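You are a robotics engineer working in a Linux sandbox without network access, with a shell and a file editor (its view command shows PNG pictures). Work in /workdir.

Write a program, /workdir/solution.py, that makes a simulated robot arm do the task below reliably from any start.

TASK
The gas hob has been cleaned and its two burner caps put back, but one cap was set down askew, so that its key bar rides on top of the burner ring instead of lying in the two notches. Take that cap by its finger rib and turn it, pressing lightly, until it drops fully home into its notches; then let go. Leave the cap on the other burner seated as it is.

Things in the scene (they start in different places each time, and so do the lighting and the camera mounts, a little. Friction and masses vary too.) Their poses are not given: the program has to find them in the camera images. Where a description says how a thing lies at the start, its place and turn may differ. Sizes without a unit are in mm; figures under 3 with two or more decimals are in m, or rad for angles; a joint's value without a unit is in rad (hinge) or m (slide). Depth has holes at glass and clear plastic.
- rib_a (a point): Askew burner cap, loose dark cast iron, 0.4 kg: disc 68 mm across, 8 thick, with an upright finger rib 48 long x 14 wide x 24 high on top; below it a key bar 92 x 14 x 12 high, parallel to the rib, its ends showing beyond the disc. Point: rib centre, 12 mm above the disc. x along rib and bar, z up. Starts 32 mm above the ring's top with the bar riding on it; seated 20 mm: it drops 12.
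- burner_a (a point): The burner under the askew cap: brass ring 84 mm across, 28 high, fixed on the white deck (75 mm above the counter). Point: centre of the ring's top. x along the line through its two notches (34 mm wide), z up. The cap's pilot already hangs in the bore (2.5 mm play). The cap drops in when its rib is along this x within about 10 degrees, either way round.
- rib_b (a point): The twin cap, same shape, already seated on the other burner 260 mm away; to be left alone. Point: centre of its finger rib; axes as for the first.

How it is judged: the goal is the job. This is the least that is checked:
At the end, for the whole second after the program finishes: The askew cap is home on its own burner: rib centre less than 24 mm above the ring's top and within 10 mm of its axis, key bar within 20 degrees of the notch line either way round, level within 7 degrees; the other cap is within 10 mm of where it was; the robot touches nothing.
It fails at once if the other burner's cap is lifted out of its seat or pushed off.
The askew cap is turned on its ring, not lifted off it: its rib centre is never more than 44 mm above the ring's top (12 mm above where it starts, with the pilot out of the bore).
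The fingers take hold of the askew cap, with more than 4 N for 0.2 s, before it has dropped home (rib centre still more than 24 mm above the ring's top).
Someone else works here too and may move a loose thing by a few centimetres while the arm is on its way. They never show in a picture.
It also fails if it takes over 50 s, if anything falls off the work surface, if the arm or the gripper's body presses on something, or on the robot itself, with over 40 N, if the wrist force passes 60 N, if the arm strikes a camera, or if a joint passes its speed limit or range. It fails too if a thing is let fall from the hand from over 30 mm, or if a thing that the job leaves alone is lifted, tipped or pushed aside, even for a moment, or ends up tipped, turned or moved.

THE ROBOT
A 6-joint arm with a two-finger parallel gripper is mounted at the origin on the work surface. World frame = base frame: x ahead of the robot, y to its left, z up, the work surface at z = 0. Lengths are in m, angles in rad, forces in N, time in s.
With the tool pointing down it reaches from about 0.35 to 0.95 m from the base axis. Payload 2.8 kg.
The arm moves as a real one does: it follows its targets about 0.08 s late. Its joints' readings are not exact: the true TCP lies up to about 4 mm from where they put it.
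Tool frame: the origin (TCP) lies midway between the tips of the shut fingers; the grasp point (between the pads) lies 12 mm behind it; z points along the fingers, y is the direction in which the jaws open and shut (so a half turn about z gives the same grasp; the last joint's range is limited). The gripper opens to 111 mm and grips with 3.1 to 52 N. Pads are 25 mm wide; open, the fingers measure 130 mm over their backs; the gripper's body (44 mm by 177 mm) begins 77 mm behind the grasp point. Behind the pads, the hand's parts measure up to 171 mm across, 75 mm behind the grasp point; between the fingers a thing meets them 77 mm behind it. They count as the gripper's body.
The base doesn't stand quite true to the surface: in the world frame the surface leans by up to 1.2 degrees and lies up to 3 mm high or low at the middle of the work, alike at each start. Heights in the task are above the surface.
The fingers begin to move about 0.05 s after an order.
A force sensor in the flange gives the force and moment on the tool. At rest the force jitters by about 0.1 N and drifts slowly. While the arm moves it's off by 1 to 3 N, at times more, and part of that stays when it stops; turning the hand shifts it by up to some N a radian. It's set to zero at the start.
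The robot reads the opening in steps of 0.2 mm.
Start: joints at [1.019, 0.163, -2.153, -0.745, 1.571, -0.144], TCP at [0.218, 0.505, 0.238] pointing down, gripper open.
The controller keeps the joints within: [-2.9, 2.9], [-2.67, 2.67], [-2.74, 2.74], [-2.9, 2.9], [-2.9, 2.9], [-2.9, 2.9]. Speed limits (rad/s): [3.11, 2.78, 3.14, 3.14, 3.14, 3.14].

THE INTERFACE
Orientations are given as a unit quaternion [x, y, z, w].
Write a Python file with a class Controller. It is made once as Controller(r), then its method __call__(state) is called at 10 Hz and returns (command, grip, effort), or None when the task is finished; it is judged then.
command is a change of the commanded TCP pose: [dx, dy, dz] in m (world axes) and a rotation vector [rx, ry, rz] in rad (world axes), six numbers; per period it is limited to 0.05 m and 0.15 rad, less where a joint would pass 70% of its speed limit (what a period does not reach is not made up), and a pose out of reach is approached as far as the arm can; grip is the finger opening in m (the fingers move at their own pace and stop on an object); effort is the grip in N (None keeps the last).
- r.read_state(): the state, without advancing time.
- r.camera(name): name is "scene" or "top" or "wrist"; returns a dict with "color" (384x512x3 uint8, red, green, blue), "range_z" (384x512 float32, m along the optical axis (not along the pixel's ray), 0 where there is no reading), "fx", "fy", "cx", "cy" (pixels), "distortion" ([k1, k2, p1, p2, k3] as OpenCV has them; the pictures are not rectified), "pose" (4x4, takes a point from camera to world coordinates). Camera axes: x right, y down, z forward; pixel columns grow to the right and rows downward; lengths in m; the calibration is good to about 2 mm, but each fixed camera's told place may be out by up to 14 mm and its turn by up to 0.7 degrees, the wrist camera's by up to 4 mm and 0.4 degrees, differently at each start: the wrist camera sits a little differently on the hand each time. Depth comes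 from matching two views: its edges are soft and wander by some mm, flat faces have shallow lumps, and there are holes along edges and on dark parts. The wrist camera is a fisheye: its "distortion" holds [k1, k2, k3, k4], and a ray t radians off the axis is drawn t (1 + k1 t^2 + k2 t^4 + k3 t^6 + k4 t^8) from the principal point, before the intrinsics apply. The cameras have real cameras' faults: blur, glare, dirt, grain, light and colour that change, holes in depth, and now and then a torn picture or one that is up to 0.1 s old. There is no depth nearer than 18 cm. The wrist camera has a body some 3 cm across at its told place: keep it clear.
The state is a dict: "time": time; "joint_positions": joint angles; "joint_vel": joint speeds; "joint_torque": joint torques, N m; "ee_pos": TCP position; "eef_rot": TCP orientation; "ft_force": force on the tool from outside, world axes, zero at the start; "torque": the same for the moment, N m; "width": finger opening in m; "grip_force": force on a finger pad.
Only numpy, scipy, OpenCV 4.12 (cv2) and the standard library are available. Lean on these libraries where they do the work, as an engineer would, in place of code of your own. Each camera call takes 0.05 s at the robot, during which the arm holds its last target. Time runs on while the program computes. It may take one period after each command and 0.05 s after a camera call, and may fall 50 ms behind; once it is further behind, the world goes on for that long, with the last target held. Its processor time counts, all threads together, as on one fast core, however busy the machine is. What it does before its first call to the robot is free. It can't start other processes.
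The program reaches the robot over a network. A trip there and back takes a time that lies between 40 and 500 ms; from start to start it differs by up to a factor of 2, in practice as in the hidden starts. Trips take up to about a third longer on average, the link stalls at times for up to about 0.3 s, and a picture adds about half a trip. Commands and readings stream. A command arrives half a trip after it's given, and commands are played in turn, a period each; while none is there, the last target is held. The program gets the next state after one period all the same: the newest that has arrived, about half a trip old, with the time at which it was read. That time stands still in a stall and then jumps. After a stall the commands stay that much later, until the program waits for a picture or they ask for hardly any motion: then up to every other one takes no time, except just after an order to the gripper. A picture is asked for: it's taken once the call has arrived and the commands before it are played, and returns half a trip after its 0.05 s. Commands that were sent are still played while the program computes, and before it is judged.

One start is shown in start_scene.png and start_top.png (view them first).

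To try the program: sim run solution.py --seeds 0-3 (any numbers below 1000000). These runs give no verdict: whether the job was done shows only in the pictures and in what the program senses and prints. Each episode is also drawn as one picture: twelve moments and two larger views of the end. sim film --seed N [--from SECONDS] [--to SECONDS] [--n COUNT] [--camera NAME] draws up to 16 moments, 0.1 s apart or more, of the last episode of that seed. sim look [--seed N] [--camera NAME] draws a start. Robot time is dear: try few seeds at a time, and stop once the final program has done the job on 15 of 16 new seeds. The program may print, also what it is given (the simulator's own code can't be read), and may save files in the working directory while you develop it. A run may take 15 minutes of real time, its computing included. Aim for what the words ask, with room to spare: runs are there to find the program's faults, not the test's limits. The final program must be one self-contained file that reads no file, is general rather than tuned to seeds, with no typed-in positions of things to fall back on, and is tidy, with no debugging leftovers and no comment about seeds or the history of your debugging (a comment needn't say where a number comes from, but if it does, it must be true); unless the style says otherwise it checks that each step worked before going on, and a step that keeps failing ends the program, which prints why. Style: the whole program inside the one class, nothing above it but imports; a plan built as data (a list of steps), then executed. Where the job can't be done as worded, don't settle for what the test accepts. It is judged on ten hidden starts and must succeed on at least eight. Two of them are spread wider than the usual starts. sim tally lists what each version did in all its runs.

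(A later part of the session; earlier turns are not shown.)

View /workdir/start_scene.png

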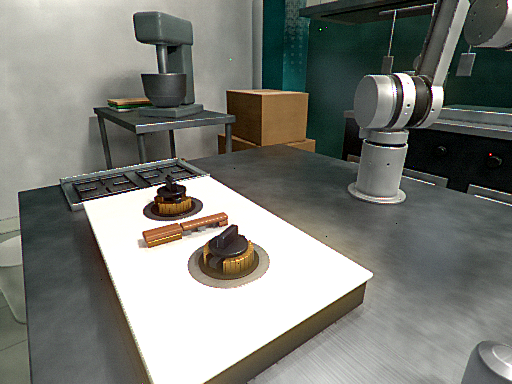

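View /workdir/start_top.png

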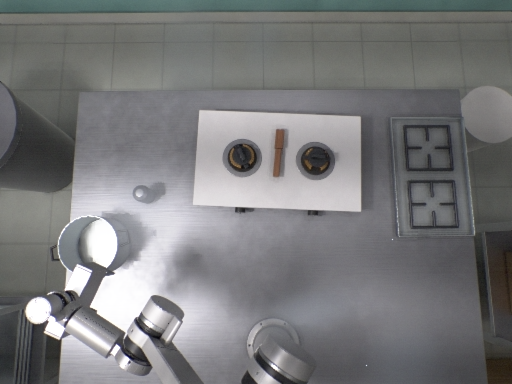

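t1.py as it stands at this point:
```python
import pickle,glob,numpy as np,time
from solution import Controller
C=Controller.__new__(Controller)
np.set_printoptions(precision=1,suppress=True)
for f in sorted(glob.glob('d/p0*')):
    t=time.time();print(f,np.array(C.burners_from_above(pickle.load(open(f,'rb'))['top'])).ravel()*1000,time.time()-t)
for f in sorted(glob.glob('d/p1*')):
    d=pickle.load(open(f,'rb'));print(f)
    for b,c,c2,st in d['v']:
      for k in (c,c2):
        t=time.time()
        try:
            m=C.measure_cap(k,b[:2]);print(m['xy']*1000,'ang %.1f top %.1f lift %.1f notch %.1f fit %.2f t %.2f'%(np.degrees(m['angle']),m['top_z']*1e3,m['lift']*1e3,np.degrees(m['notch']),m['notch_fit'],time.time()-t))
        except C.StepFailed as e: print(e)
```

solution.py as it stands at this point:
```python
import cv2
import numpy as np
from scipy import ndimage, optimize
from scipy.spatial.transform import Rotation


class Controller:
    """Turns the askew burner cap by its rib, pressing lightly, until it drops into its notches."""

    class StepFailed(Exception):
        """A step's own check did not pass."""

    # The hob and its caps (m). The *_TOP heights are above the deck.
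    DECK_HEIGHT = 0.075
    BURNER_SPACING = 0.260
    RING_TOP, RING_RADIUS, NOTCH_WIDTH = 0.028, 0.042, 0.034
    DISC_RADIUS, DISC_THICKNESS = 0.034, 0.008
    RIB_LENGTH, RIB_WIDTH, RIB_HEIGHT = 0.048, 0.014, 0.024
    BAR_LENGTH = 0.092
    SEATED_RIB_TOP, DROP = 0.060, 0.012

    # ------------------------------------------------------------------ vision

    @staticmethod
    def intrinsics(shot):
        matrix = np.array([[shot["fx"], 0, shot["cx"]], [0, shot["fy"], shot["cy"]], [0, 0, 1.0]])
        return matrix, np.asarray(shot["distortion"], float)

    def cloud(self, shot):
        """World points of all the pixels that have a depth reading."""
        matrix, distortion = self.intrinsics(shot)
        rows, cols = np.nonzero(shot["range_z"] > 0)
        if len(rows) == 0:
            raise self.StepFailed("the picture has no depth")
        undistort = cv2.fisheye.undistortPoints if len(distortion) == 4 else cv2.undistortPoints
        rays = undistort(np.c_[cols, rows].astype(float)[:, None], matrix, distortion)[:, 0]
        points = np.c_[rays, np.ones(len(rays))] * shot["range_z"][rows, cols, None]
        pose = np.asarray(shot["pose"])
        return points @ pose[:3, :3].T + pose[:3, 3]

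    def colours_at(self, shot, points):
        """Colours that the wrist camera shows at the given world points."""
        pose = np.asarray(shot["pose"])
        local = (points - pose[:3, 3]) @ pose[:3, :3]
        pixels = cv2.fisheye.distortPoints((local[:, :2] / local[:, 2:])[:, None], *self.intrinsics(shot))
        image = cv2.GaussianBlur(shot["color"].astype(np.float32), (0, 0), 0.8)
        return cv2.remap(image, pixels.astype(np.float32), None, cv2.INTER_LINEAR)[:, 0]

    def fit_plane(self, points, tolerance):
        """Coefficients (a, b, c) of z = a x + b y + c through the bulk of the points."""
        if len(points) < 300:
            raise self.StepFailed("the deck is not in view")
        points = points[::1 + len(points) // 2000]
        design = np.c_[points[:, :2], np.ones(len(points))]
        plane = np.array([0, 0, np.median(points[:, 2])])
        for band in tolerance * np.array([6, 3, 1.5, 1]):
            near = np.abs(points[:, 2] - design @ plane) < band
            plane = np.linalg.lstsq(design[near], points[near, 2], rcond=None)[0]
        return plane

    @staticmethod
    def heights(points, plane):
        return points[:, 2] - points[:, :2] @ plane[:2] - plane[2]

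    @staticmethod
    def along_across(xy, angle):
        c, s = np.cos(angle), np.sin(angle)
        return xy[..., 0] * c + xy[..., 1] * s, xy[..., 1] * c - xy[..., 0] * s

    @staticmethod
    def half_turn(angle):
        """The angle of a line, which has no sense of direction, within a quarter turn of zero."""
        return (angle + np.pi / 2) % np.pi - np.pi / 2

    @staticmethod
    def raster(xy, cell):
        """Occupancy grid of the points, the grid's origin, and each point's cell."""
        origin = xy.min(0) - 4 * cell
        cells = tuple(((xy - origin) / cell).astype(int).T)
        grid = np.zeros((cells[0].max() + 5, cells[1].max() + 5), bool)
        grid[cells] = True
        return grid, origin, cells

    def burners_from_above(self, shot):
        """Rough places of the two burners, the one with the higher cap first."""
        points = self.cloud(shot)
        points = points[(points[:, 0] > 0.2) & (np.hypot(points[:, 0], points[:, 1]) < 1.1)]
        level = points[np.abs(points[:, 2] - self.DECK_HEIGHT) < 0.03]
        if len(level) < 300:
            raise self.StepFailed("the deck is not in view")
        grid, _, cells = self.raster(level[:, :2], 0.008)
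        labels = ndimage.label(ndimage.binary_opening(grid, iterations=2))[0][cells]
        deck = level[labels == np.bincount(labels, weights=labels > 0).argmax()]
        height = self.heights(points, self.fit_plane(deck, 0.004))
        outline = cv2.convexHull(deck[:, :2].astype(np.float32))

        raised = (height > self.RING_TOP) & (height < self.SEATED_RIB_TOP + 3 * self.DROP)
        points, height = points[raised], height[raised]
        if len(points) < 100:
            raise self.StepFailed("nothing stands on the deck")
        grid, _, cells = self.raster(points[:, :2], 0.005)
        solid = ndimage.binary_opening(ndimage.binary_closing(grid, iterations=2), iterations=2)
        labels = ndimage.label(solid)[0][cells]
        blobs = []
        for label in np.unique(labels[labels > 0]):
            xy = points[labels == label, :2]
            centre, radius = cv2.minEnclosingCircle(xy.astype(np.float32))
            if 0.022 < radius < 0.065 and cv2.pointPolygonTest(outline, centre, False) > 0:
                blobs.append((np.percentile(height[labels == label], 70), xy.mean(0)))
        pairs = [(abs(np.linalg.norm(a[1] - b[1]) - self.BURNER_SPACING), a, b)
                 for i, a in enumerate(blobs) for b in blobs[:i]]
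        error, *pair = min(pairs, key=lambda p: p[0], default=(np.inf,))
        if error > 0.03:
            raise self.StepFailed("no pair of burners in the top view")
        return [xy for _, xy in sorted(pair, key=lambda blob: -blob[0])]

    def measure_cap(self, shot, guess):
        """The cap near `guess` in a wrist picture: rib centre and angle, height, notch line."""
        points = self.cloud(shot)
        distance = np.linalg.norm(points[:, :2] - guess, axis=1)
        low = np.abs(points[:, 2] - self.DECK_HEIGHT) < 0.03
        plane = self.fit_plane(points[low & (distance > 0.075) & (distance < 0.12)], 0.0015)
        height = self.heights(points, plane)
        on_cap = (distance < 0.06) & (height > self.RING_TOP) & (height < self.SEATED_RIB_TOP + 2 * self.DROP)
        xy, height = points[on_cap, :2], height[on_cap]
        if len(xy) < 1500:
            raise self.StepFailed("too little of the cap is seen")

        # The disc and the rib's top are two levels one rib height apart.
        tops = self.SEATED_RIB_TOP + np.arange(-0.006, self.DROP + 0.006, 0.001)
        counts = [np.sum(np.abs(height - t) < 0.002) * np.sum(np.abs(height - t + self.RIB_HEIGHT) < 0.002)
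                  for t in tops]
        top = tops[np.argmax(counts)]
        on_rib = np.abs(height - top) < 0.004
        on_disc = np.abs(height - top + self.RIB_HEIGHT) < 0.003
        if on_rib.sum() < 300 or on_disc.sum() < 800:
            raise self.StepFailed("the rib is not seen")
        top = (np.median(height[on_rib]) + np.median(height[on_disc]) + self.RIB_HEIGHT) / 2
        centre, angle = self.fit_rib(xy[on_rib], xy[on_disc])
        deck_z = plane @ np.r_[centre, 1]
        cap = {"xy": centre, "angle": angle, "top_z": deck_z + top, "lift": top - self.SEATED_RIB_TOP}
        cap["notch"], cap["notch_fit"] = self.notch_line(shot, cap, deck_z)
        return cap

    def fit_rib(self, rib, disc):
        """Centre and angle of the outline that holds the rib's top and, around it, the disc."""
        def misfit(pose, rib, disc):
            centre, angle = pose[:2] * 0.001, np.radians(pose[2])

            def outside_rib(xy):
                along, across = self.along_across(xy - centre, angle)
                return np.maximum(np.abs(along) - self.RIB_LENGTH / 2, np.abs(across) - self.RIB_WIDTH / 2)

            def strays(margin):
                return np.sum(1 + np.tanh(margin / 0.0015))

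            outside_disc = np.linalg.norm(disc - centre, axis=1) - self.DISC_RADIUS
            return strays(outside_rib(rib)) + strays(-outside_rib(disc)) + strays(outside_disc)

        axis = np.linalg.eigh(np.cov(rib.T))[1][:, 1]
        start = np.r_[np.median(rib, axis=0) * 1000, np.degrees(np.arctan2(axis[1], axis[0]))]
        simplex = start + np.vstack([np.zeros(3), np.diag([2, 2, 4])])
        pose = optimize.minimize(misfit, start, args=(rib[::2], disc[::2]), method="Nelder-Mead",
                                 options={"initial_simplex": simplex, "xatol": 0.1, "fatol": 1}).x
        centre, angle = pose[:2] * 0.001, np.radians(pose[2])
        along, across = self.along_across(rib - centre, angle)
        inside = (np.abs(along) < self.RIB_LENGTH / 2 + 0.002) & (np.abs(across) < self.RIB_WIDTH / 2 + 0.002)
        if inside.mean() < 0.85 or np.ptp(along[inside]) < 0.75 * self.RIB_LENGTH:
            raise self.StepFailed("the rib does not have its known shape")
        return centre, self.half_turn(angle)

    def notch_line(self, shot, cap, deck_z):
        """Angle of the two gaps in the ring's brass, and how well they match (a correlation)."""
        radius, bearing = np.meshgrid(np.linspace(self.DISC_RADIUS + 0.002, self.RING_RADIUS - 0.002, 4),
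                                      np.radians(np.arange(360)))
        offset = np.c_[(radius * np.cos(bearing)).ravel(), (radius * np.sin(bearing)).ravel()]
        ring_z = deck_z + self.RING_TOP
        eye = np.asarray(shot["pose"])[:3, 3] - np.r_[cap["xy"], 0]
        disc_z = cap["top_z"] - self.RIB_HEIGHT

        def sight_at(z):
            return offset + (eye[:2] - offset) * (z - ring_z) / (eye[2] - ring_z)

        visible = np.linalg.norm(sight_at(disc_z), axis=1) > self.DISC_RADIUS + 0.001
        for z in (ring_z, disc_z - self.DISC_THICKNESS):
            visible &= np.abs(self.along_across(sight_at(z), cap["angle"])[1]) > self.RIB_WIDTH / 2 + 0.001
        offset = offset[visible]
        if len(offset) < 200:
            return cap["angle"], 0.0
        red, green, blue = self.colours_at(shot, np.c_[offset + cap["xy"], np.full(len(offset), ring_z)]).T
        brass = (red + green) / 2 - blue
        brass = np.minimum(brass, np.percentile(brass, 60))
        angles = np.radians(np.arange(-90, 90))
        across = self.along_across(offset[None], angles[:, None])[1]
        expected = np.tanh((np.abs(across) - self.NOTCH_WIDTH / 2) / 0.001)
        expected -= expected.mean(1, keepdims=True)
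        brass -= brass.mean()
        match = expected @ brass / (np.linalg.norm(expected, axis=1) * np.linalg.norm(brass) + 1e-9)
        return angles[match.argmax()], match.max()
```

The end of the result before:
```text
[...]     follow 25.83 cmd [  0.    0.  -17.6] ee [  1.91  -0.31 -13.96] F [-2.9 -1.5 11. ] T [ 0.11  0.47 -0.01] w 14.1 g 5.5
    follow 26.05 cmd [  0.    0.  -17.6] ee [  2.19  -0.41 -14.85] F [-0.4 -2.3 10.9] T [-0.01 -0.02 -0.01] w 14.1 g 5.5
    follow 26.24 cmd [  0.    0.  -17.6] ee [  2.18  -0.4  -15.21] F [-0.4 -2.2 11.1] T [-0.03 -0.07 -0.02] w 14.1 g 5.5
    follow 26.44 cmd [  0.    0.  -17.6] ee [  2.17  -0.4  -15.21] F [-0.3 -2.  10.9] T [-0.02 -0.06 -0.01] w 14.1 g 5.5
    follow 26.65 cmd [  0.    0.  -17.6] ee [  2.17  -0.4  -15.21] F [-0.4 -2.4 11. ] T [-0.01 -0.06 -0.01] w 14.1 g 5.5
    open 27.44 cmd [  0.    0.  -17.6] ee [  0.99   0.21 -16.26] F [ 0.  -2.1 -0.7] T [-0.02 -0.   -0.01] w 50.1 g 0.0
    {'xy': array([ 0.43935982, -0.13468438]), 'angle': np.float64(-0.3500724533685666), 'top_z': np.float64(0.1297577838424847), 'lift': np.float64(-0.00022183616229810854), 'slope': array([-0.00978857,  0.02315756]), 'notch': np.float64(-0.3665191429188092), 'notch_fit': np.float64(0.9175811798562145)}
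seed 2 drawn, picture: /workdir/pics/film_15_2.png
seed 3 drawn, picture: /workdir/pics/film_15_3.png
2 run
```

```bash
cd /workdir; python3 - <<'E'
v=open('vision_part.py').read()
head,vis=v.split("    # ------------------------------------------------------------------ vision\n")
head='''import cv2
import numpy as np
from scipy import ndimage, optimize
from scipy.spatial.transform import Rotation


class Controller:
    """Turns the askew burner cap by its rib, pressing lightly, until it drops into its notches.

    The arm is stiff and far away, so the pressing force is not servoed. The rib is held so
    lightly that the pads slide down it like a clutch, which limits the force mechanically.

    A hand pose is [x, y, z, lean about x, lean about y, yaw], with the tool pointing down.
    Steps and motions are generators that yield one command per period.
    """

    class StepFailed(Exception):
        """A step's own check did not pass."""

    # The hob and its caps (m). The *_TOP heights are above the deck.
    DECK_HEIGHT = 0.075
    BURNER_SPACING = 0.260
    RING_TOP, RING_RADIUS, NOTCH_WIDTH = 0.028, 0.042, 0.034
    DISC_RADIUS, DISC_THICKNESS = 0.034, 0.008
    RIB_LENGTH, RIB_WIDTH, RIB_HEIGHT = 0.048, 0.014, 0.024
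    SEATED_RIB_TOP, DROP = 0.060, 0.012
    SEATED_WITHIN = 0.0025

    # The hand (m).
    VIEW_HEIGHT = 0.215     # of the TCP; leaves the rib beyond the wrist camera's blind range
    CAMERA_AHEAD = 0.065    # of the TCP, along the tool's x
    WIDE_OPEN, HALF_OPEN = 0.111, 0.045
    MAX_SLIDE = 0.008       # of the pads down the rib; keeps the finger tips off the disc

    # Forces (N).
    GRIP_FORCE, PRESS_FORCE, FREE_FORCE, MAX_FORCE = 5.2, 3.0, 1.0, 20.0

    # Steps per period (m, rad).
    TRAVEL_STEP, SWING_STEP = 0.03, 0.14
    LOWER_STEP, FOLLOW_STEP, CREEP_STEP, TURN_STEP = 0.005, 0.0007, 0.00015, 0.045

    PERIOD, TIME_LIMIT, MAX_FAILURES = 0.1, 46.0, 3

    def __init__(self, r):
        self.robot = r
        self.state = None
        self.target = None
        self.opening = self.WIDE_OPEN
        self.burners = []
        self.cap = None
        self.lean = np.zeros(2)
        self.camera_error = np.zeros(2)
        self.force_zero = 0.0
        self.riding_z = None
        # Each step: its name, its action, and the step to go on from if it fails.
        plan = [
            ("find the burners", self.find_burners, "find the burners"),
            ("pick the askew cap", self.pick_askew_cap, "find the burners"),
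            ("view it from the other side", self.view_from_other_side, "pick the askew cap"),
            ("line up over the rib", self.line_up, "pick the askew cap"),
            ("lower the fingers", self.lower_fingers, "let go"),
            ("take hold", self.take_hold, "let go"),
            ("press", self.press, "let go"),
            ("turn to the notches", self.turn_to_notches, "let go"),
            ("follow the cap down", self.follow_down, "let go"),
            ("let go", self.let_go, "let go"),
            ("see that it is home", self.see_it_home, "line up over the rib"),
        ]
        self.commands = self.execute(plan)

    def __call__(self, state):
        self.state = state
        return next(self.commands, None)

    def execute(self, plan):
        """Run the plan; stop, with the hand clear, if a step keeps failing or time runs out."""
        self.target = self.measured_pose()
        names = [name for name, _, _ in plan]
        failures = dict.fromkeys(names, 0)
        index = 0
        while index < len(plan):
            name, action, fallback = plan[index]
            try:
                for command in action():
                    yield command
                    if self.state["time"] > self.TIME_LIMIT:
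                        raise self.StepFailed("out of time")
                index += 1
            except self.StepFailed as reason:
                failures[name] += 1
                print(f"Step '{name}' failed: {reason}.")
                if failures[name] >= self.MAX_FAILURES or self.state["time"] > self.TIME_LIMIT:
                    print("Giving up.")
                    yield from self.back_away()
                    return
                index = names.index(fallback)
        print(f"The cap is home: {self.cap['lift'] * 1000:.1f} mm above its seat, "
              f"{np.degrees(abs(self.turn_needed())):.0f} degrees off the notch line.")

    # ------------------------------------------------------------------- steps

    def find_burners(self):
        yield self.hold()
        self.burners = self.read(("top", "scene", "top"), self.locate_burners)

    def pick_askew_cap(self):
        for place in self.burners:
            self.cap = yield from self.view_from_side(place, side=1)
            if self.cap["lift"] > self.DROP / 2:
                return
        raise self.StepFailed("neither cap stands high")

    def view_from_other_side(self):
        """Views half a turn apart have opposite errors from the wrist camera's mount."""
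        first = self.cap
        second = yield from self.view_from_side(first["xy"], side=-1)
        self.require_same_cap(first, second, tolerance=0.016)
        self.camera_error = np.array(self.along_across((second["xy"] - first["xy"]) / 2, self.target[5]))
        slope = (first["slope"] + second["slope"]) / 2
        self.lean = np.array([slope[1], -slope[0]])
        self.cap = max(first, second, key=lambda cap: cap["notch_fit"])
        self.cap["xy"] = (first["xy"] + second["xy"]) / 2

    def line_up(self):
        """Hover with the jaws across the rib, the last joint mid-range, and take a last look."""
        half = self.turn_needed() / 2
        bearing = np.arctan2(self.cap["xy"][1], self.cap["xy"][0])
        yaw = bearing + self.half_turn(self.cap["angle"] + half - bearing) - half
        yield from self.move(np.r_[self.cap["xy"], self.VIEW_HEIGHT, self.lean, yaw])
        seen = self.view_from_above()
        self.require_same_cap(self.cap, seen, tolerance=0.005)
        if seen["notch_fit"] > self.cap["notch_fit"]:
            self.cap.update(notch=seen["notch"], notch_fit=seen["notch_fit"])
        if self.cap["notch_fit"] < 0.5:
            raise self.StepFailed("the notches cannot be made out")

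    def lower_fingers(self):
        self.opening = self.HALF_OPEN
        self.force_zero = self.state["ft_force"][2]
        yield from self.move(self.at_height(self.cap["top_z"] + 0.012), guarded=True)
        yield from self.move(self.at_height(self.grasp_z()), self.LOWER_STEP, guarded=True)

    def take_hold(self):
        self.force_zero = self.state["ft_force"][2]
        self.opening = 0.0
        yield from self.wait_for(self.holding, 2.5, "the fingers did not close on the rib")
        for _ in range(3):
            yield self.hold()

    def press(self):
        """Take up the slack of the joints, then creep down until the ring pushes back."""
        yield from self.sink(self.grasp_z() - 0.0021, self.FOLLOW_STEP)
        yield from self.sink_until_pressed(self.grasp_z() - self.MAX_SLIDE)

    def turn_to_notches(self):
        """Turn onto the notch line, and a little past it if the ring still carries the cap."""
        turn = self.turn_needed()
        for angle in (turn, np.copysign(np.radians(12), turn)):
            periods = int(abs(angle) / self.TURN_STEP) + 1
            for _ in range(periods):
                self.require_hold()
                pose = self.target + np.r_[0, 0, 0, 0, 0, angle / periods]
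                if self.push() < self.PRESS_FORCE:
                    pose[2] = max(pose[2] - self.CREEP_STEP, self.grasp_z() - self.MAX_SLIDE)
                else:
                    self.riding_z = self.state["ee_pos"][2]
                yield self.command(pose)
            yield from self.wait_for(lambda: abs(self.pose_error()[5]) < 0.02, 2.0, "the turn is blocked")
            if self.push() < self.FREE_FORCE:
                return
        raise self.StepFailed("the cap did not find its notches")

    def follow_down(self):
        seat_z = self.riding_z - self.cap["lift"]
        yield from self.sink(seat_z - 0.001, self.FOLLOW_STEP)
        yield from self.sink_until_pressed(self.grasp_z() - self.cap["lift"] - self.MAX_SLIDE)
        if self.state["ee_pos"][2] > seat_z + self.SEATED_WITHIN:
            raise self.StepFailed("the cap stopped short of its seat")

    def let_go(self):
        self.opening = self.WIDE_OPEN
        yield self.command(self.at_height(max(self.target[2], self.state["ee_pos"][2])))
        yield from self.wait_for(lambda: self.state["width"] > 2 * self.RIB_WIDTH, 2.0, "the fingers did not open")
        yield from self.move(self.at_height(self.VIEW_HEIGHT))

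    def see_it_home(self):
        yield self.hold()
        self.cap = self.view_from_above()
        if self.cap["lift"] > self.SEATED_WITHIN:
            raise self.StepFailed(f"the cap is still {self.cap['lift'] * 1000:.0f} mm high")

    def back_away(self):
        self.opening = self.WIDE_OPEN
        for _ in range(5):
            yield self.hold()
        yield from self.glide(self.at_height(max(self.target[2], self.VIEW_HEIGHT)), self.TRAVEL_STEP)

    # ------------------------------------------------------ the cap in the hand

    def grasp_z(self):
        return self.cap["top_z"] - self.RIB_HEIGHT / 2

    def turn_needed(self):
        return self.half_turn(self.cap["notch"] - self.cap["angle"])

    def push(self):
        """Upward force on the hand."""
        return self.state["ft_force"][2] - self.force_zero

    def holding(self):
        return self.state["grip_force"] > 0.8 * self.GRIP_FORCE and abs(self.state["width"] - self.RIB_WIDTH) < 0.004

    def require_light_touch(self):
        if self.push() > self.MAX_FORCE:
            raise self.StepFailed(f"the hand is pressing with {self.push():.0f} N")

    def require_hold(self):
        self.require_light_touch()
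        if abs(self.state["width"] - self.RIB_WIDTH) > 0.006:
            raise self.StepFailed("the rib is no longer square between the pads")

    def sink(self, floor, step):
        """Go down with the cap as far as `floor`, or until it bears on something."""
        while self.target[2] > floor and self.push() < self.PRESS_FORCE:
            self.require_hold()
            yield self.command(self.at_height(max(self.target[2] - step, floor)))

    def sink_until_pressed(self, floor):
        yield from self.sink(floor, self.CREEP_STEP)
        yield from self.wait_for(lambda: self.push() >= self.PRESS_FORCE, 1.5, "the cap bears on nothing")
        self.riding_z = self.state["ee_pos"][2]

    # ------------------------------------------------------------------ motion

    @staticmethod
    def attitude(pose):
        return Rotation.from_rotvec([pose[3], pose[4], 0]) * Rotation.from_euler("xz", [np.pi, pose[5]])

    def measured_pose(self):
        axes = Rotation.from_quat(self.state["eef_rot"]).as_matrix()
        joints = self.state["joint_positions"]
        unwrapped = joints[0] - joints[5]
        yaw = unwrapped + self.half_turn(np.arctan2(axes[1, 0], axes[0, 0]) - unwrapped)
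        return np.r_[self.state["ee_pos"], axes[1, 2], -axes[0, 2], yaw]

    def pose_error(self):
        return self.measured_pose() - self.target

    def at_height(self, z):
        return np.r_[self.target[:2], z, self.target[3:]]

    def command(self, pose):
        turn = (self.attitude(pose) * self.attitude(self.target).inv()).as_rotvec()
        change = np.r_[pose[:3] - self.target[:3], turn]
        self.target = pose
        return change, self.opening, self.GRIP_FORCE

    def hold(self):
        return self.command(self.target)

    def wait_for(self, condition, seconds, complaint):
        for _ in range(round(seconds / self.PERIOD)):
            if condition():
                return
            yield self.hold()
        raise self.StepFailed(complaint)

    def glide(self, pose, step):
        """Straight move that speeds up and slows down over a few periods."""
        start, ramp = self.target, 3
        span = pose - start
        periods = int(max(np.linalg.norm(span[:3]) / step, np.linalg.norm(span[3:]) / self.SWING_STEP)) + ramp + 1
        speed = np.minimum(np.minimum(np.arange(periods), np.arange(periods)[::-1]) + 0.5, ramp)
        for share in np.cumsum(speed) / speed.sum():
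            yield self.command(start + share * span)

    def move(self, pose, step=TRAVEL_STEP, guarded=False):
        """Glide to `pose` and wait until the arm reports that it stands there."""
        def arrived():
            error = self.pose_error()
            return (np.linalg.norm(error[:3]) < 0.0025 and np.linalg.norm(error[3:]) < 0.012
                    and np.abs(self.state["joint_vel"]).max() < 0.03)

        for command in self.glide(pose, step):
            yield command
            if guarded:
                self.require_light_touch()
        try:
            yield from self.wait_for(arrived, 2.5, "the arm did not reach its target")
        except self.StepFailed:
            self.target = self.measured_pose()
            raise

    # ------------------------------------------------------------------- views

    def read(self, cameras, measure):
        """Measure in a picture from each camera in turn until one serves."""
        for camera in cameras:
            try:
                return measure(self.robot.camera(camera))
            except self.StepFailed as reason:
                complaint = f"{reason} ({camera} camera)"
        raise self.StepFailed(complaint)

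    def view_from_side(self, place, side):
        """Put the wrist camera right over `place`, with the hand to one side of it."""
        yaw = np.arctan2(place[1], place[0]) + side * np.pi / 2
        hand = place - self.CAMERA_AHEAD * np.array([np.cos(yaw), np.sin(yaw)])
        yield from self.move(np.r_[hand, self.VIEW_HEIGHT, 0, 0, yaw])
        return self.read(["wrist"] * 3, lambda shot: self.measure_cap(shot, place))

    def view_from_above(self):
        """Measure the cap below the hand, corrected for the wrist camera's mount."""
        cap = self.read(["wrist"] * 3, lambda shot: self.measure_cap(shot, self.cap["xy"]))
        cap["xy"] = cap["xy"] - self.along_across(self.camera_error, -self.target[5])
        return cap

    def require_same_cap(self, a, b, tolerance):
        if (np.linalg.norm(a["xy"] - b["xy"]) > tolerance or abs(a["lift"] - b["lift"]) > 0.003
                or abs(self.half_turn(a["angle"] - b["angle"])) > np.radians(7)):
            raise self.StepFailed("two views of the cap disagree")

'''
vis=vis.replace("burners_from_above","locate_burners").replace("no pair of burners in the top view","no pair of burners is seen")
vis=vis.replace('''        distance = np.linalg.norm(points[:, :2] - guess, axis=1)
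        low = np.abs(points[:, 2] - self.DECK_HEIGHT) < 0.03
''','''        distance = np.linalg.norm(points[:, :2] - guess, axis=1)
        high = (distance < 0.08) & (points[:, 2] > self.DECK_HEIGHT + self.RING_TOP)
        if not high.any():
            raise self.StepFailed("no cap is seen")
        distance = np.linalg.norm(points[:, :2] - np.median(points[high, :2], axis=0), axis=1)
        low = np.abs(points[:, 2] - self.DECK_HEIGHT) < 0.03
''')
vis=vis.replace('''        cap = {"xy": centre, "angle": angle, "top_z": deck_z + top, "lift": top - self.SEATED_RIB_TOP,
               "slope": plane[:2]}''','''        cap = {"xy": centre, "angle": angle, "top_z": deck_z + top,
               "lift": top - self.SEATED_RIB_TOP, "slope": plane[:2]}''')
open('solution.py','w').write(head+"    # ------------------------------------------------------------------ vision\n"+vis)
E
sed -i 's/burners_from_above/locate_burners/' t1.py
cat > t2.py <<'E'
import pickle,glob,numpy as np,time
from solution import Controller
C=Controller.__new__(Controller)
np.set_printoptions(precision=1,suppress=True)
for f in sorted(glob.glob('d/p0*')):
  d=pickle.load(open(f,'rb'))
  for n in('top','scene'):
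    try: print(f,n,np.array(C.locate_burners(d[n])).ravel()*1000)
    except C.StepFailed as e: print(f,n,e)
  P=C.cloud(d['wrist']);print('tallest near start',np.percentile(P[P[:,2]<.215,2],99.5))
E
python3 t2.py; python3 t1.py | awk 'NR%6==0'
cat > mk.py <<'E'
s=open('solution.py').read()
s+='''
import pickle
_C=Controller
class _R:
    def __init__(s,r,o): s.r=r;s.o=o
    def camera(s,n):
        c=s.r.camera(n);s.o.shots.append((n,c));return c
class Controller(_C):
    def __init__(s,r):
        s.shots=[];s.log=[];super().__init__(_R(r,s))
    def execute(s,plan):
        def w(n,a):
            def g():
                s.step=n
                yield from a()
                st=s.state;c=s.cap
                if n in('pick the askew cap','view it from the other side','see that it is home'):
                    print('%5.1f %s xy %s ang %.0f notch %.0f fit %.2f lift %.1f top %.1f err %s'%(st['time'],n[:8],np.round(c['xy']*1e3,1),np.degrees(c['angle']),np.degrees(c['notch']),c['notch_fit'],c['lift']*1e3,c['top_z']*1e3,np.round(s.camera_error*1e3,1)))
                elif n in('take hold','press','turn to the notches','follow the cap down'):
                    F=[l[3] for l in s.log if l[0]==n] or [0]
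                    print('%5.1f %s cmd %.1f ee %.1f F %.1f (%.1f..%.1f) w %.1f q6 %.2f'%(st['time'],n[:6],(s.target[2]-s.grasp_z())*1e3,(st['ee_pos'][2]-s.grasp_z())*1e3,s.push(),min(F),max(F),st['width']*1e3,st['joint_positions'][5]))
            return g
        return super().execute([(n,w(n,a),f) for n,a,f in plan])
    def __call__(s,st):
        o=super().__call__(st)
        s.log.append((s.step,st,s.target.copy(),s.push()))
        if o is None:
            k=int(abs(s.shots[0][1]['pose'][0,3])*1e6);print('id',k)
            pickle.dump((s.shots,s.log),open('d/r_%d.pkl'%k,'wb'))
        return o
'''
open('traced.py','w').write(s)
E
python3 mk.py
```

```text
d/p0_350136.pkl top [487.6  -7.2 437.1 247.5]
d/p0_350136.pkl scene [514.3 -17.2 463.8 231.3]
tallest near start 0.13595290410629482
d/p0_352832.pkl top [597.3 -20.6 649.1 229.5]
d/p0_352832.pkl scene [609.4  -9.2 658.3 243.6]
tallest near start 0.13322748298964307
d/p0_364197.pkl top [477.8 178.3 448.6 -76.7]
d/p0_364197.pkl scene [497.5 186.  472.5 -71. ]
tallest near start 0.135255288959609
d/p0_368645.pkl top [ 622.9 -115.1  669.4  139.2]
d/p0_368645.pkl scene [ 614.3 -101.1  662.1  151.5]
tallest near start 0.1342104837415249
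d/p0_377467.pkl top [ 557.3 -209.3  616.6   43.2]
d/p0_377467.pkl scene [ 551.1 -199.8  610.5   49.3]
tallest near start 0.13691317839198228
d/p0_380740.pkl top [ 437.8 -142.4  428.8  111.6]
d/p0_380740.pkl scene [ 452.1 -118.2  441.9  136.9]
tallest near start 0.13790557697513461
d/p0_380740.pkl [ 437.8 -142.4  428.8  111.6] 0.07946085929870605
[441.4 226.6] ang 16.6 top 134.9 lift -0.1 notch 13.0 fit 0.93 t 0.06
[499.2 -26. ] ang 56.9 top 142.0 lift 11.9 notch 5.0 fit 0.95 t 0.06
[657.4 136. ] ang -36.2 top 130.0 lift -0.1 notch -35.0 fit 0.91 t 0.08
[ 612.5 -120.8] ang -82.1 top 137.8 lift 12.0 notch -42.0 fit 0.92 t 0.06
[ 611.  -119.3] ang -82.1 top 137.9 lift 12.0 notch -42.0 fit 0.98 t 0.09
[604.9  41.3] ang -50.9 top 132.1 lift -0.3 notch -46.0 fit 0.98 t 0.05
[ 550.3 -210.1] ang -47.2 top 139.6 lift 11.6 notch 4.0 fit 0.97 t 0.06
[428.5 124.6] ang -3.4 top 134.4 lift -0.2 notch 4.0 fit 0.91 t 0.07
[ 436.9 -134. ] ang 45.8 top 141.7 lift 11.8 notch -20.0 fit 0.92 t 0.10
[ 438.  -134.6] ang 46.5 top 141.9 lift 11.9 notch -20.0 fit 0.95 t 0.10
```

```bash
cd /workdir; sim run traced.py --seeds 4-7
```

```text
seed 4: ran (19.37 s, 0.27 s of it while the program computed)
  peaks (forces smoothed over 0.04 s; joint_speed as a share of its limit): {'wrist_N': 10.33, 'joint_speed': 0.46}
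  printed:
      3.6 pick the xy [604.  -21.1] ang -73 notch -33 fit 0.97 lift 11.8 top 138.0 err [0. 0.]
      7.0 view it  xy [605.  -22.7] ang -73 notch -33 fit 0.99 lift 11.8 top 138.2 err [1.6 1.1]
     11.6 take h cmd 0.0 ee 0.2 F -0.2 (-0.3..0.1) w 13.9 q6 1.10
     12.2 press cmd -2.5 ee 0.2 F 8.5 (-3.8..-0.2) w 13.9 q6 1.10
     14.1 turn t cmd -3.0 ee -1.8 F -3.5 (-4.2..9.8) w 13.9 q6 0.40
     16.2 follow cmd -13.8 ee -11.9 F 9.2 (-3.8..2.8) w 13.9 q6 0.40
     17.7 see that xy [606.1 -23.6] ang -32 notch -32 fit 0.89 lift -0.3 top 126.1 err [1.6 1.1]
    The cap is home: -0.3 mm above its seat, 0 degrees off the notch line.
    id 352832
seed 5: ran (21.68 s, 0.24 s of it while the program computed)
  peaks (forces smoothed over 0.04 s; joint_speed as a share of its limit): {'wrist_N': 9.29, 'joint_speed': 0.47}
  printed:
      2.9 pick the xy [476.5 180.8] ang 42 notch -37 fit 0.93 lift 11.7 top 144.6 err [0. 0.]
      6.3 view it  xy [477.3 176.7] ang 42 notch -37 fit 0.94 lift 11.6 top 144.7 err [ 4.  -0.7]
     12.1 take h cmd 0.0 ee 0.3 F 0.0 (-0.3..0.2) w 13.9 q6 -0.54
     12.7 press cmd -2.6 ee 0.2 F 5.5 (-4.6..0.0) w 13.9 q6 -0.54
     16.1 turn t cmd -3.0 ee -1.8 F -4.8 (-4.8..9.4) w 13.9 q6 0.80
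     18.2 follow cmd -13.8 ee -12.0 F 4.8 (-5.3..2.0) w 13.9 q6 0.82
     19.9 see that xy [478.3 177.3] ang -37 notch -37 fit 0.92 lift -0.3 top 132.7 err [ 4.  -0.7]
    The cap is home: -0.3 mm above its seat, 0 degrees off the notch line.
    id 364197
seed 6: ran (21.84 s, 0.33 s of it while the program computed)
  peaks (forces smoothed over 0.04 s; joint_speed as a share of its limit): {'wrist_N': 10.88, 'joint_speed': 0.47}
  printed:
      3.4 pick the xy [528.5  82.9] ang 28 notch -14 fit 0.95 lift 11.8 top 146.2 err [0. 0.]
      6.9 view it  xy [528.4  82.4] ang 28 notch -14 fit 0.95 lift 11.8 top 146.2 err [ 0.4 -0.2]
     13.3 take h cmd 0.0 ee 0.2 F -0.2 (-0.2..0.2) w 13.9 q6 -0.48
     14.1 press cmd -2.7 ee 0.2 F 5.5 (-3.3..-0.0) w 13.9 q6 -0.48
     16.2 turn t cmd -2.9 ee -1.0 F -3.3 (-3.7..10.5) w 13.9 q6 0.24
     18.2 follow cmd -13.6 ee -11.9 F 3.2 (-3.8..1.3) w 13.9 q6 0.24
     20.0 see that xy [529.1  82.4] ang -14 notch -14 fit 0.78 lift -0.2 top 134.4 err [ 0.4 -0.2]
    The cap is home: -0.2 mm above its seat, 0 degrees off the notch line.
    id 387862
seed 7: ran (21.78 s, 0.27 s of it while the program computed)
  peaks (forces smoothed over 0.04 s; joint_speed as a share of its limit): {'wrist_N': 11.28, 'joint_speed': 0.47}
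  printed:
      4.0 pick the xy [ 493.1 -183.6] ang -22 notch 15 fit 0.96 lift 11.8 top 139.3 err [0. 0.]
      7.5 view it  xy [ 494.8 -184.5] ang -21 notch 15 fit 0.97 lift 11.9 top 139.5 err [0.2 1.9]
     13.6 take h cmd 0.0 ee 0.2 F 1.0 (0.0..1.4) w 13.9 q6 -0.14
     14.3 press cmd -2.7 ee 0.2 F 6.1 (-3.7..1.3) w 13.9 q6 -0.14
     16.2 turn t cmd -3.0 ee -1.1 F -4.0 (-4.1..10.6) w 13.9 q6 -0.75
     18.3 follow cmd -13.8 ee -11.9 F 5.5 (-4.8..2.3) w 13.9 q6 -0.77
     20.0 see that xy [ 496.1 -185.8] ang 16 notch 17 fit 0.93 lift -0.2 top 127.7 err [0.2 1.9]
    The cap is home: -0.2 mm above its seat, 1 degrees off the notch line.
    id 344856
seed 4 drawn, picture: /workdir/pics/film_19_4.png
seed 5 drawn, picture: /workdir/pics/film_19_5.png
seed 6 drawn, picture: /workdir/pics/film_19_6.png
seed 7 drawn, picture: /workdir/pics/film_19_7.png
4 run
```

View /workdir/pics/film_19_5.png

```bash
cd /workdir; sim film --seed 5 --from 11 --to 19.5 --n 12 --camera wrist; sim film --help
```

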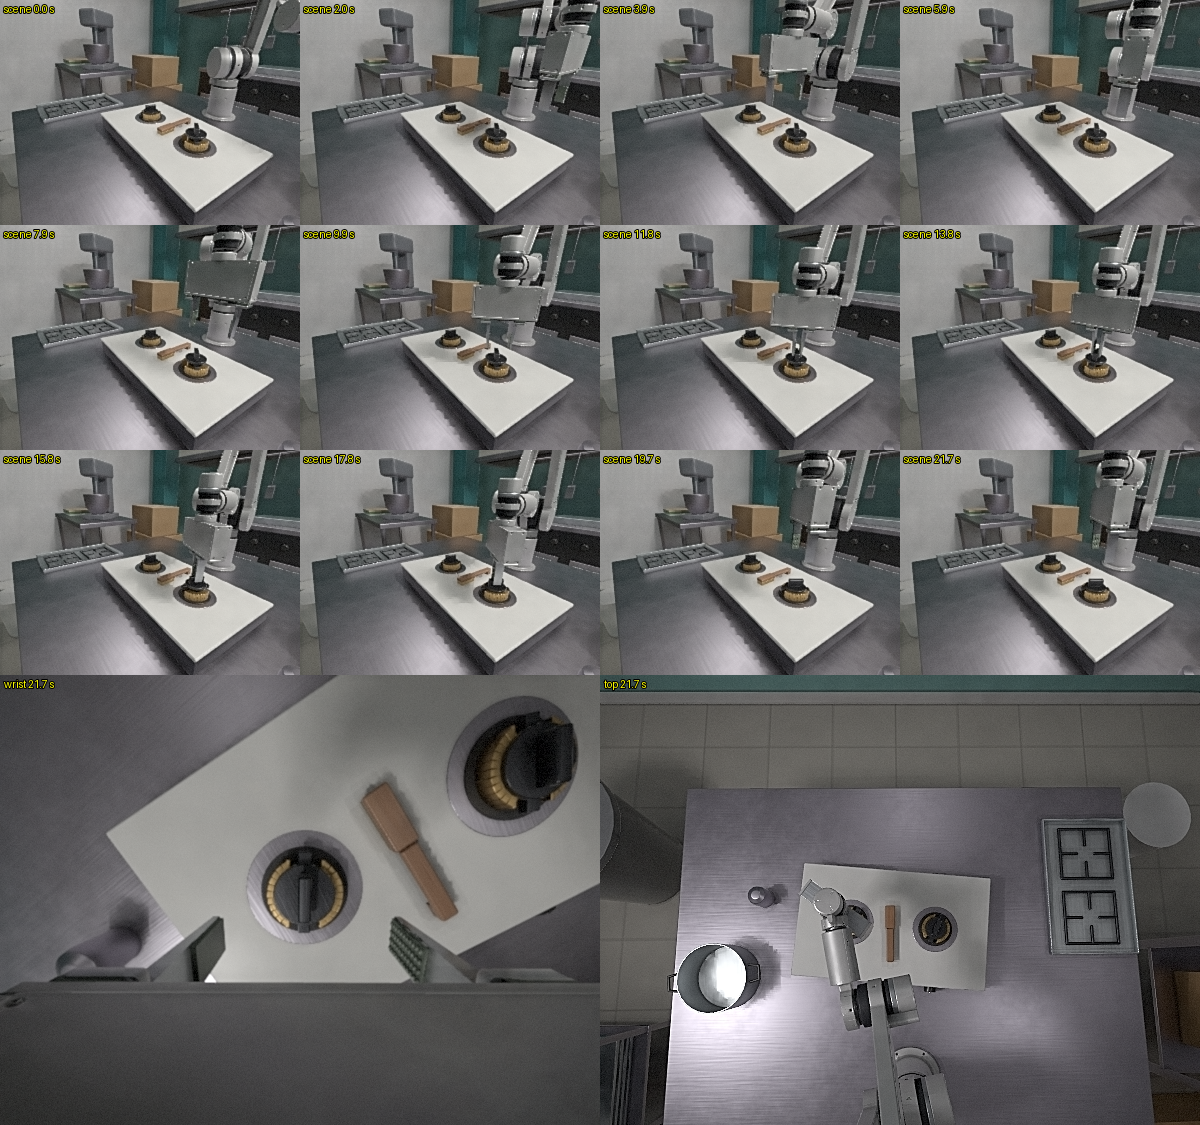

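```text
picture: /workdir/pics/part_0_5.png
usage: sim film [-h] [--seed SEED] [--from START] [--to STOP] [--n N]
                [--camera CAMERA]

options:
  -h, --help       show this help message and exit
  --seed SEED
  --from START
  --to STOP
  --n N
  --camera CAMERA
```

```bash
cd /workdir; cat > t3.py <<'E'
import pickle,glob,numpy as np,cv2
from solution import Controller
C=Controller.__new__(Controller);rng=np.random.default_rng(0)
res={}
for f in sorted(glob.glob('d/p1*')):
    for b,c,c2,st in pickle.load(open(f,'rb'))['v']:
        m0=C.measure_cap(c,b[:2])
        for kind in('guess35','holes25','holes45'):
          for k in range(2):
            s=dict(c);g=m0['xy']
            if kind=='guess35': a=rng.uniform(0,7);g=g+.035*np.array([np.cos(a),np.sin(a)])
            else:
                n=cv2.GaussianBlur(rng.normal(size=(384,512)),(0,0),7);s['range_z']=np.where(n<np.percentile(n,int(kind[-2:])),0,c['range_z'])
            try:
                m=C.measure_cap(s,g);res.setdefault(kind,[]).append([np.linalg.norm(m['xy']-m0['xy'])*1e3,abs(np.degrees(C.half_turn(m['angle']-m0['angle']))),abs(np.degrees(C.half_turn(m['notch']-m0['notch']))),abs(m['lift']-m0['lift'])*1e3])
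            except C.StepFailed as e: res.setdefault(kind,[]).append([np.nan]*4)
for k,v in res.items():
    v=np.array(v);print(k,'refused',np.isnan(v[:,0]).sum(),'of',len(v),'p90',np.nanpercentile(v,90,0).round(1),'max',np.nanmax(v,0).round(1))
E
python3 t3.py
cp traced.py fault.py; cat >> fault.py <<'E'
_D=Controller
class Controller(_D):
    bad=True
    def find_burners(s):
        yield from super().find_burners();s.burners.reverse()
    def take_hold(s):
        if s.bad: s.bad=False;s.cap['notch']=s.cap['angle']-0.2*np.sign(s.turn_needed())
        yield from super().take_hold()
E
sim run fault.py --seeds 8
```

```text
guess35 refused 0 of 56 p90 [0. 0. 0. 0.] max [0.  1.  0.  0.1]
holes25 refused 4 of 56 p90 [0.4 1.2 1.  0.1] max [1.4 3.4 1.  0.1]
holes45 refused 17 of 56 p90 [0.7 2.3 1.  0.1] max [1.7 7.2 1.  0.1]
seed 8: ran (32.81 s, 0.23 s of it while the program computed)
  peaks (forces smoothed over 0.04 s; joint_speed as a share of its limit): {'wrist_N': 10.86, 'joint_speed': 0.47}
  printed:
      5.9 pick the xy [556.6 137.3] ang 63 notch -1 fit 0.94 lift 11.7 top 145.4 err [0. 0.]
      9.2 view it  xy [558.2 137.8] ang 62 notch -2 fit 0.94 lift 11.7 top 145.6 err [-0.2  1.6]
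     15.5 take h cmd 0.0 ee 0.3 F 0.7 (0.0..0.4) w 13.9 q6 -0.99
     16.1 press cmd -2.6 ee 0.2 F 10.1 (-3.5..0.7) w 13.9 q6 -0.99
    Step 'turn to the notches' failed: the cap did not find its notches.
    Step 'see that it is home' failed: the cap is still 12 mm high.
     23.0 take h cmd 0.0 ee 0.3 F -0.9 (-0.8..0.4) w 13.9 q6 -1.39
     23.6 press cmd -2.6 ee 0.2 F 9.8 (-4.3..0.7) w 13.9 q6 -1.39
     27.4 turn t cmd -2.9 ee -2.0 F -4.3 (-4.7..10.7) w 13.9 q6 0.09
     29.6 follow cmd -13.7 ee -11.9 F 7.5 (-4.5..1.5) w 13.9 q6 0.10
     31.1 see that xy [560.9 138.1] ang -2 notch -1 fit 0.84 lift -0.3 top 133.5 err [-0.2  1.6]
    The cap is home: -0.3 mm above its seat, 1 degrees off the notch line.
    id 386078
seed 8 drawn, picture: /workdir/pics/film_20_8.png
1 run
```

```bash
cd /workdir; sim run solution.py --seeds 100-107
```

```text
seed 100: ran (20.12 s, 0.25 s of it while the program computed)
  peaks (forces smoothed over 0.04 s; joint_speed as a share of its limit): {'wrist_N': 9.8, 'joint_speed': 0.47}
  printed:
    The cap is home: -0.5 mm above its seat, 3 degrees off the notch line.
seed 101: ran (23.17 s, 0.78 s of it while the program computed)
  peaks (forces smoothed over 0.04 s; joint_speed as a share of its limit): {'wrist_N': 11.17, 'joint_speed': 0.46}
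  printed:
    The cap is home: -0.2 mm above its seat, 1 degrees off the notch line.
seed 102: ran (20.97 s, 0.47 s of it while the program computed)
  peaks (forces smoothed over 0.04 s; joint_speed as a share of its limit): {'wrist_N': 10.62, 'joint_speed': 0.47}
  printed:
    The cap is home: -0.0 mm above its seat, 1 degrees off the notch line.
seed 103: ran (22.37 s, 0.29 s of it while the program computed)
  peaks (forces smoothed over 0.04 s; joint_speed as a share of its limit): {'wrist_N': 9.44, 'joint_speed': 0.47}
  printed:
    The cap is home: -0.3 mm above its seat, 0 degrees off the notch line.
seed 104: ran (21.77 s)
  peaks (forces smoothed over 0.04 s; joint_speed as a share of its limit): {'wrist_N': 10.12, 'joint_speed': 0.46}
  printed:
    The cap is home: -0.2 mm above its seat, 0 degrees off the notch line.
seed 105: ran (25.8 s, 0.41 s of it while the program computed)
  peaks (forces smoothed over 0.04 s; joint_speed as a share of its limit): {'wrist_N': 10.99, 'joint_speed': 0.46}
  printed:
    The cap is home: -0.2 mm above its seat, 1 degrees off the notch line.
seed 106: ran (21.92 s, 0.22 s of it while the program computed)
  peaks (forces smoothed over 0.04 s; joint_speed as a share of its limit): {'wrist_N': 10.63, 'joint_speed': 0.46}
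  printed:
    The cap is home: -0.1 mm above its seat, 1 degrees off the notch line.
seed 107: ran (23.34 s, 0.28 s of it while the program computed)
  peaks (forces smoothed over 0.04 s; joint_speed as a share of its limit): {'wrist_N': 11.31, 'joint_speed': 0.49}
  printed:
    The cap is home: -0.4 mm above its seat, 2 degrees off the notch line.
seed 100 drawn, picture: /workdir/pics/film_28_100.png
seed 101 drawn, picture: /workdir/pics/film_28_101.png
seed 102 drawn, picture: /workdir/pics/film_28_102.png
seed 103 drawn, picture: /workdir/pics/film_28_103.png
seed 104 drawn, picture: /workdir/pics/film_28_104.png
seed 105 drawn, picture: /workdir/pics/film_28_105.png
seed 106 drawn, picture: /workdir/pics/film_28_106.png
seed 107 drawn, picture: /workdir/pics/film_28_107.png
8 run
```

```bash
cd /workdir; sim run solution.py --seeds 108-115 | grep -v drawn; python3 - <<'E'
import cv2,glob,numpy as np
t=[]
for s in range(100,116):
    im=cv2.imread(glob.glob('pics/film_*_%d.png'%s)[0])[675:1000,60:540]
    t.append(cv2.putText(im.copy(),str(s),(5,40),0,.8,(0,255,255),2))
cv2.imwrite('pics/ends.png',np.vstack([np.hstack(t[i:i+4]) for i in range(0,16,4)]))
E
sim tally
```

View /workdir/pics/ends.png

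```text
seed 108: ran (24.82 s, 0.33 s of it while the program computed)
  peaks (forces smoothed over 0.04 s; joint_speed as a share of its limit): {'wrist_N': 10.81, 'joint_speed': 0.47}
  printed:
    The cap is home: -0.1 mm above its seat, 0 degrees off the notch line.
seed 109: ran (22.62 s, 0.52 s of it while the program computed)
  peaks (forces smoothed over 0.04 s; joint_speed as a share of its limit): {'wrist_N': 11.66, 'joint_speed': 0.5}
  printed:
    The cap is home: -0.2 mm above its seat, 0 degrees off the notch line.
seed 110: ran (23.67 s, 0.62 s of it while the program computed)
  peaks (forces smoothed over 0.04 s; joint_speed as a share of its limit): {'wrist_N': 12.47, 'joint_speed': 0.47}
  printed:
    The cap is home: -0.1 mm above its seat, 0 degrees off the notch line.
seed 111: ran (23.37 s, 0.55 s of it while the program computed)
  peaks (forces smoothed over 0.04 s; joint_speed as a share of its limit): {'wrist_N': 11.22, 'joint_speed': 0.47}
  printed:
    The cap is home: -0.2 mm above its seat, 1 degrees off the notch line.
seed 112: ran (21.89 s)
  peaks (forces smoothed over 0.04 s; joint_speed as a share of its limit): {'wrist_N': 9.29, 'joint_speed': 0.46}
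  printed:
    The cap is home: -0.4 mm above its seat, 1 degrees off the notch line.
seed 113: ran (24.32 s, 0.47 s of it while the program computed)
  peaks (forces smoothed over 0.04 s; joint_speed as a share of its limit): {'wrist_N': 10.59, 'joint_speed': 0.46}
  printed:
    The cap is home: -0.2 mm above its seat, 2 degrees off the notch line.
seed 114: ran (21.68 s, 0.92 s of it while the program computed)
  peaks (forces smoothed over 0.04 s; joint_speed as a share of its limit): {'wrist_N': 11.61, 'joint_speed': 0.49}
  printed:
    The cap is home: -0.1 mm above its seat, 1 degrees off the notch line.
seed 115: ran (24.4 s, 0.7 s of it while the program computed)
  peaks (forces smoothed over 0.04 s; joint_speed as a share of its limit): {'wrist_N': 11.9, 'joint_speed': 0.47}
  printed:
    The cap is home: -0.2 mm above its seat, 1 degrees off the notch line.
8 run
version 1, probe0.py: 6 runs, on seeds 0-5; peak wrist force 0 N, highest fall 0 mm, largest shift of a thing to be left alone 0 mm
version 2, probe1.py: 4 runs, on seeds 0-3; peak wrist force 1 N, highest fall 0 mm, largest shift of a thing to be left alone 0 mm
version 3, probe2.py: 2 runs, on seeds 1-2; peak wrist force 15 N, highest fall 0 mm, largest shift of a thing to be left alone 0 mm
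version 4, probe3.py: 1 runs, on seeds 2; peak wrist force 0 N, highest fall 0 mm, largest shift of a thing to be left alone 0 mm
version 5, probe4.py: 2 runs, on seeds 2-3; peak wrist force 13 N, highest fall 0 mm, largest shift of a thing to be left alone 0 mm
version 6, traced.py: 4 runs, on seeds 4-7; peak wrist force 11 N, highest fall 0 mm, largest shift of a thing to be left alone 0 mm
version 7, fault.py: 1 runs, on seeds 8; peak wrist force 11 N, highest fall 0 mm, largest shift of a thing to be left alone 0 mm
version 8, solution.py as it stands: 16 runs, on seeds 100-115; peak wrist force 12 N, highest fall 0 mm, largest shift of a thing to be left alone 0 mm
```

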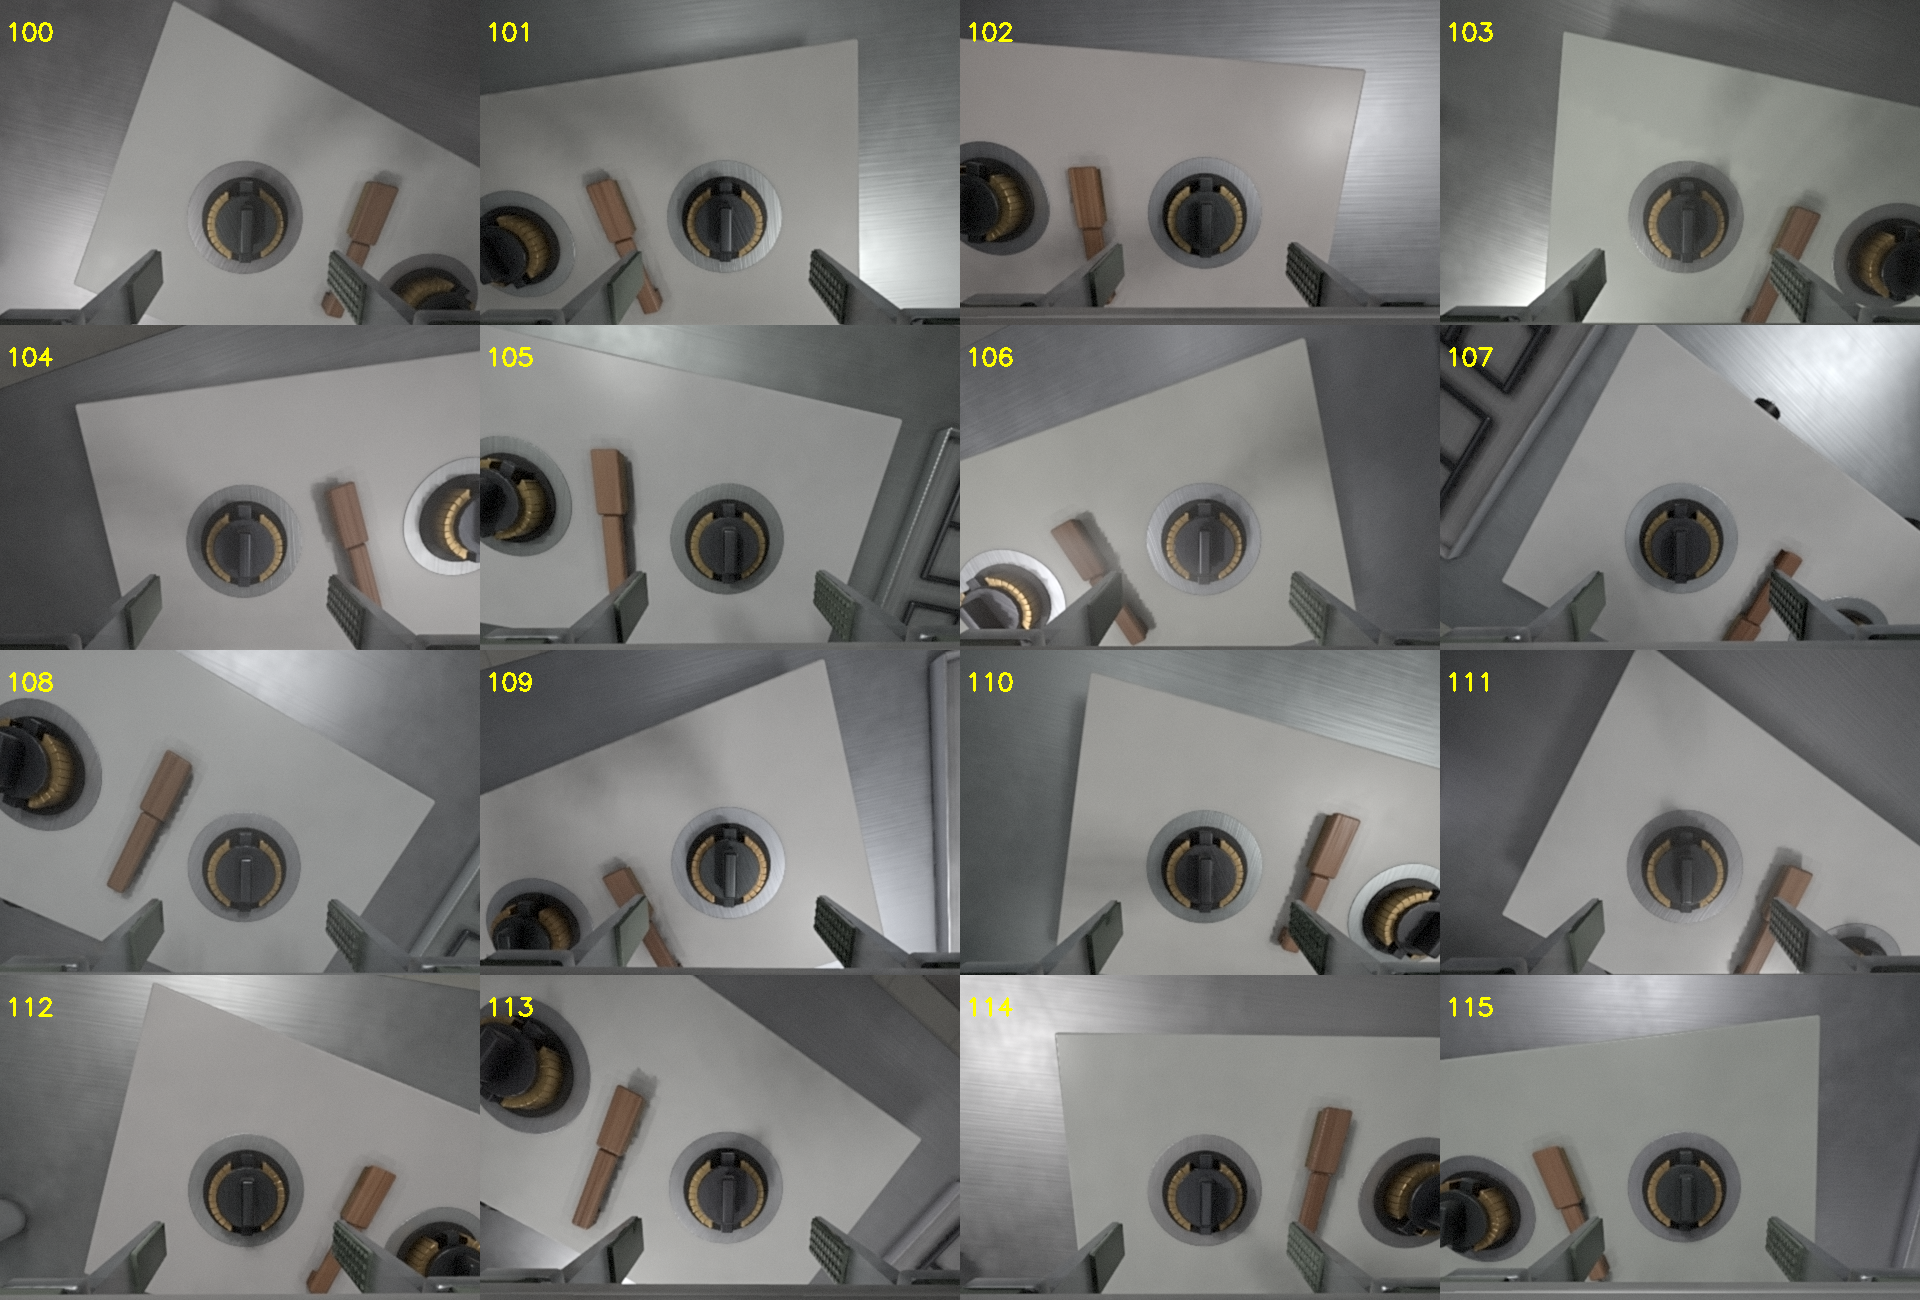

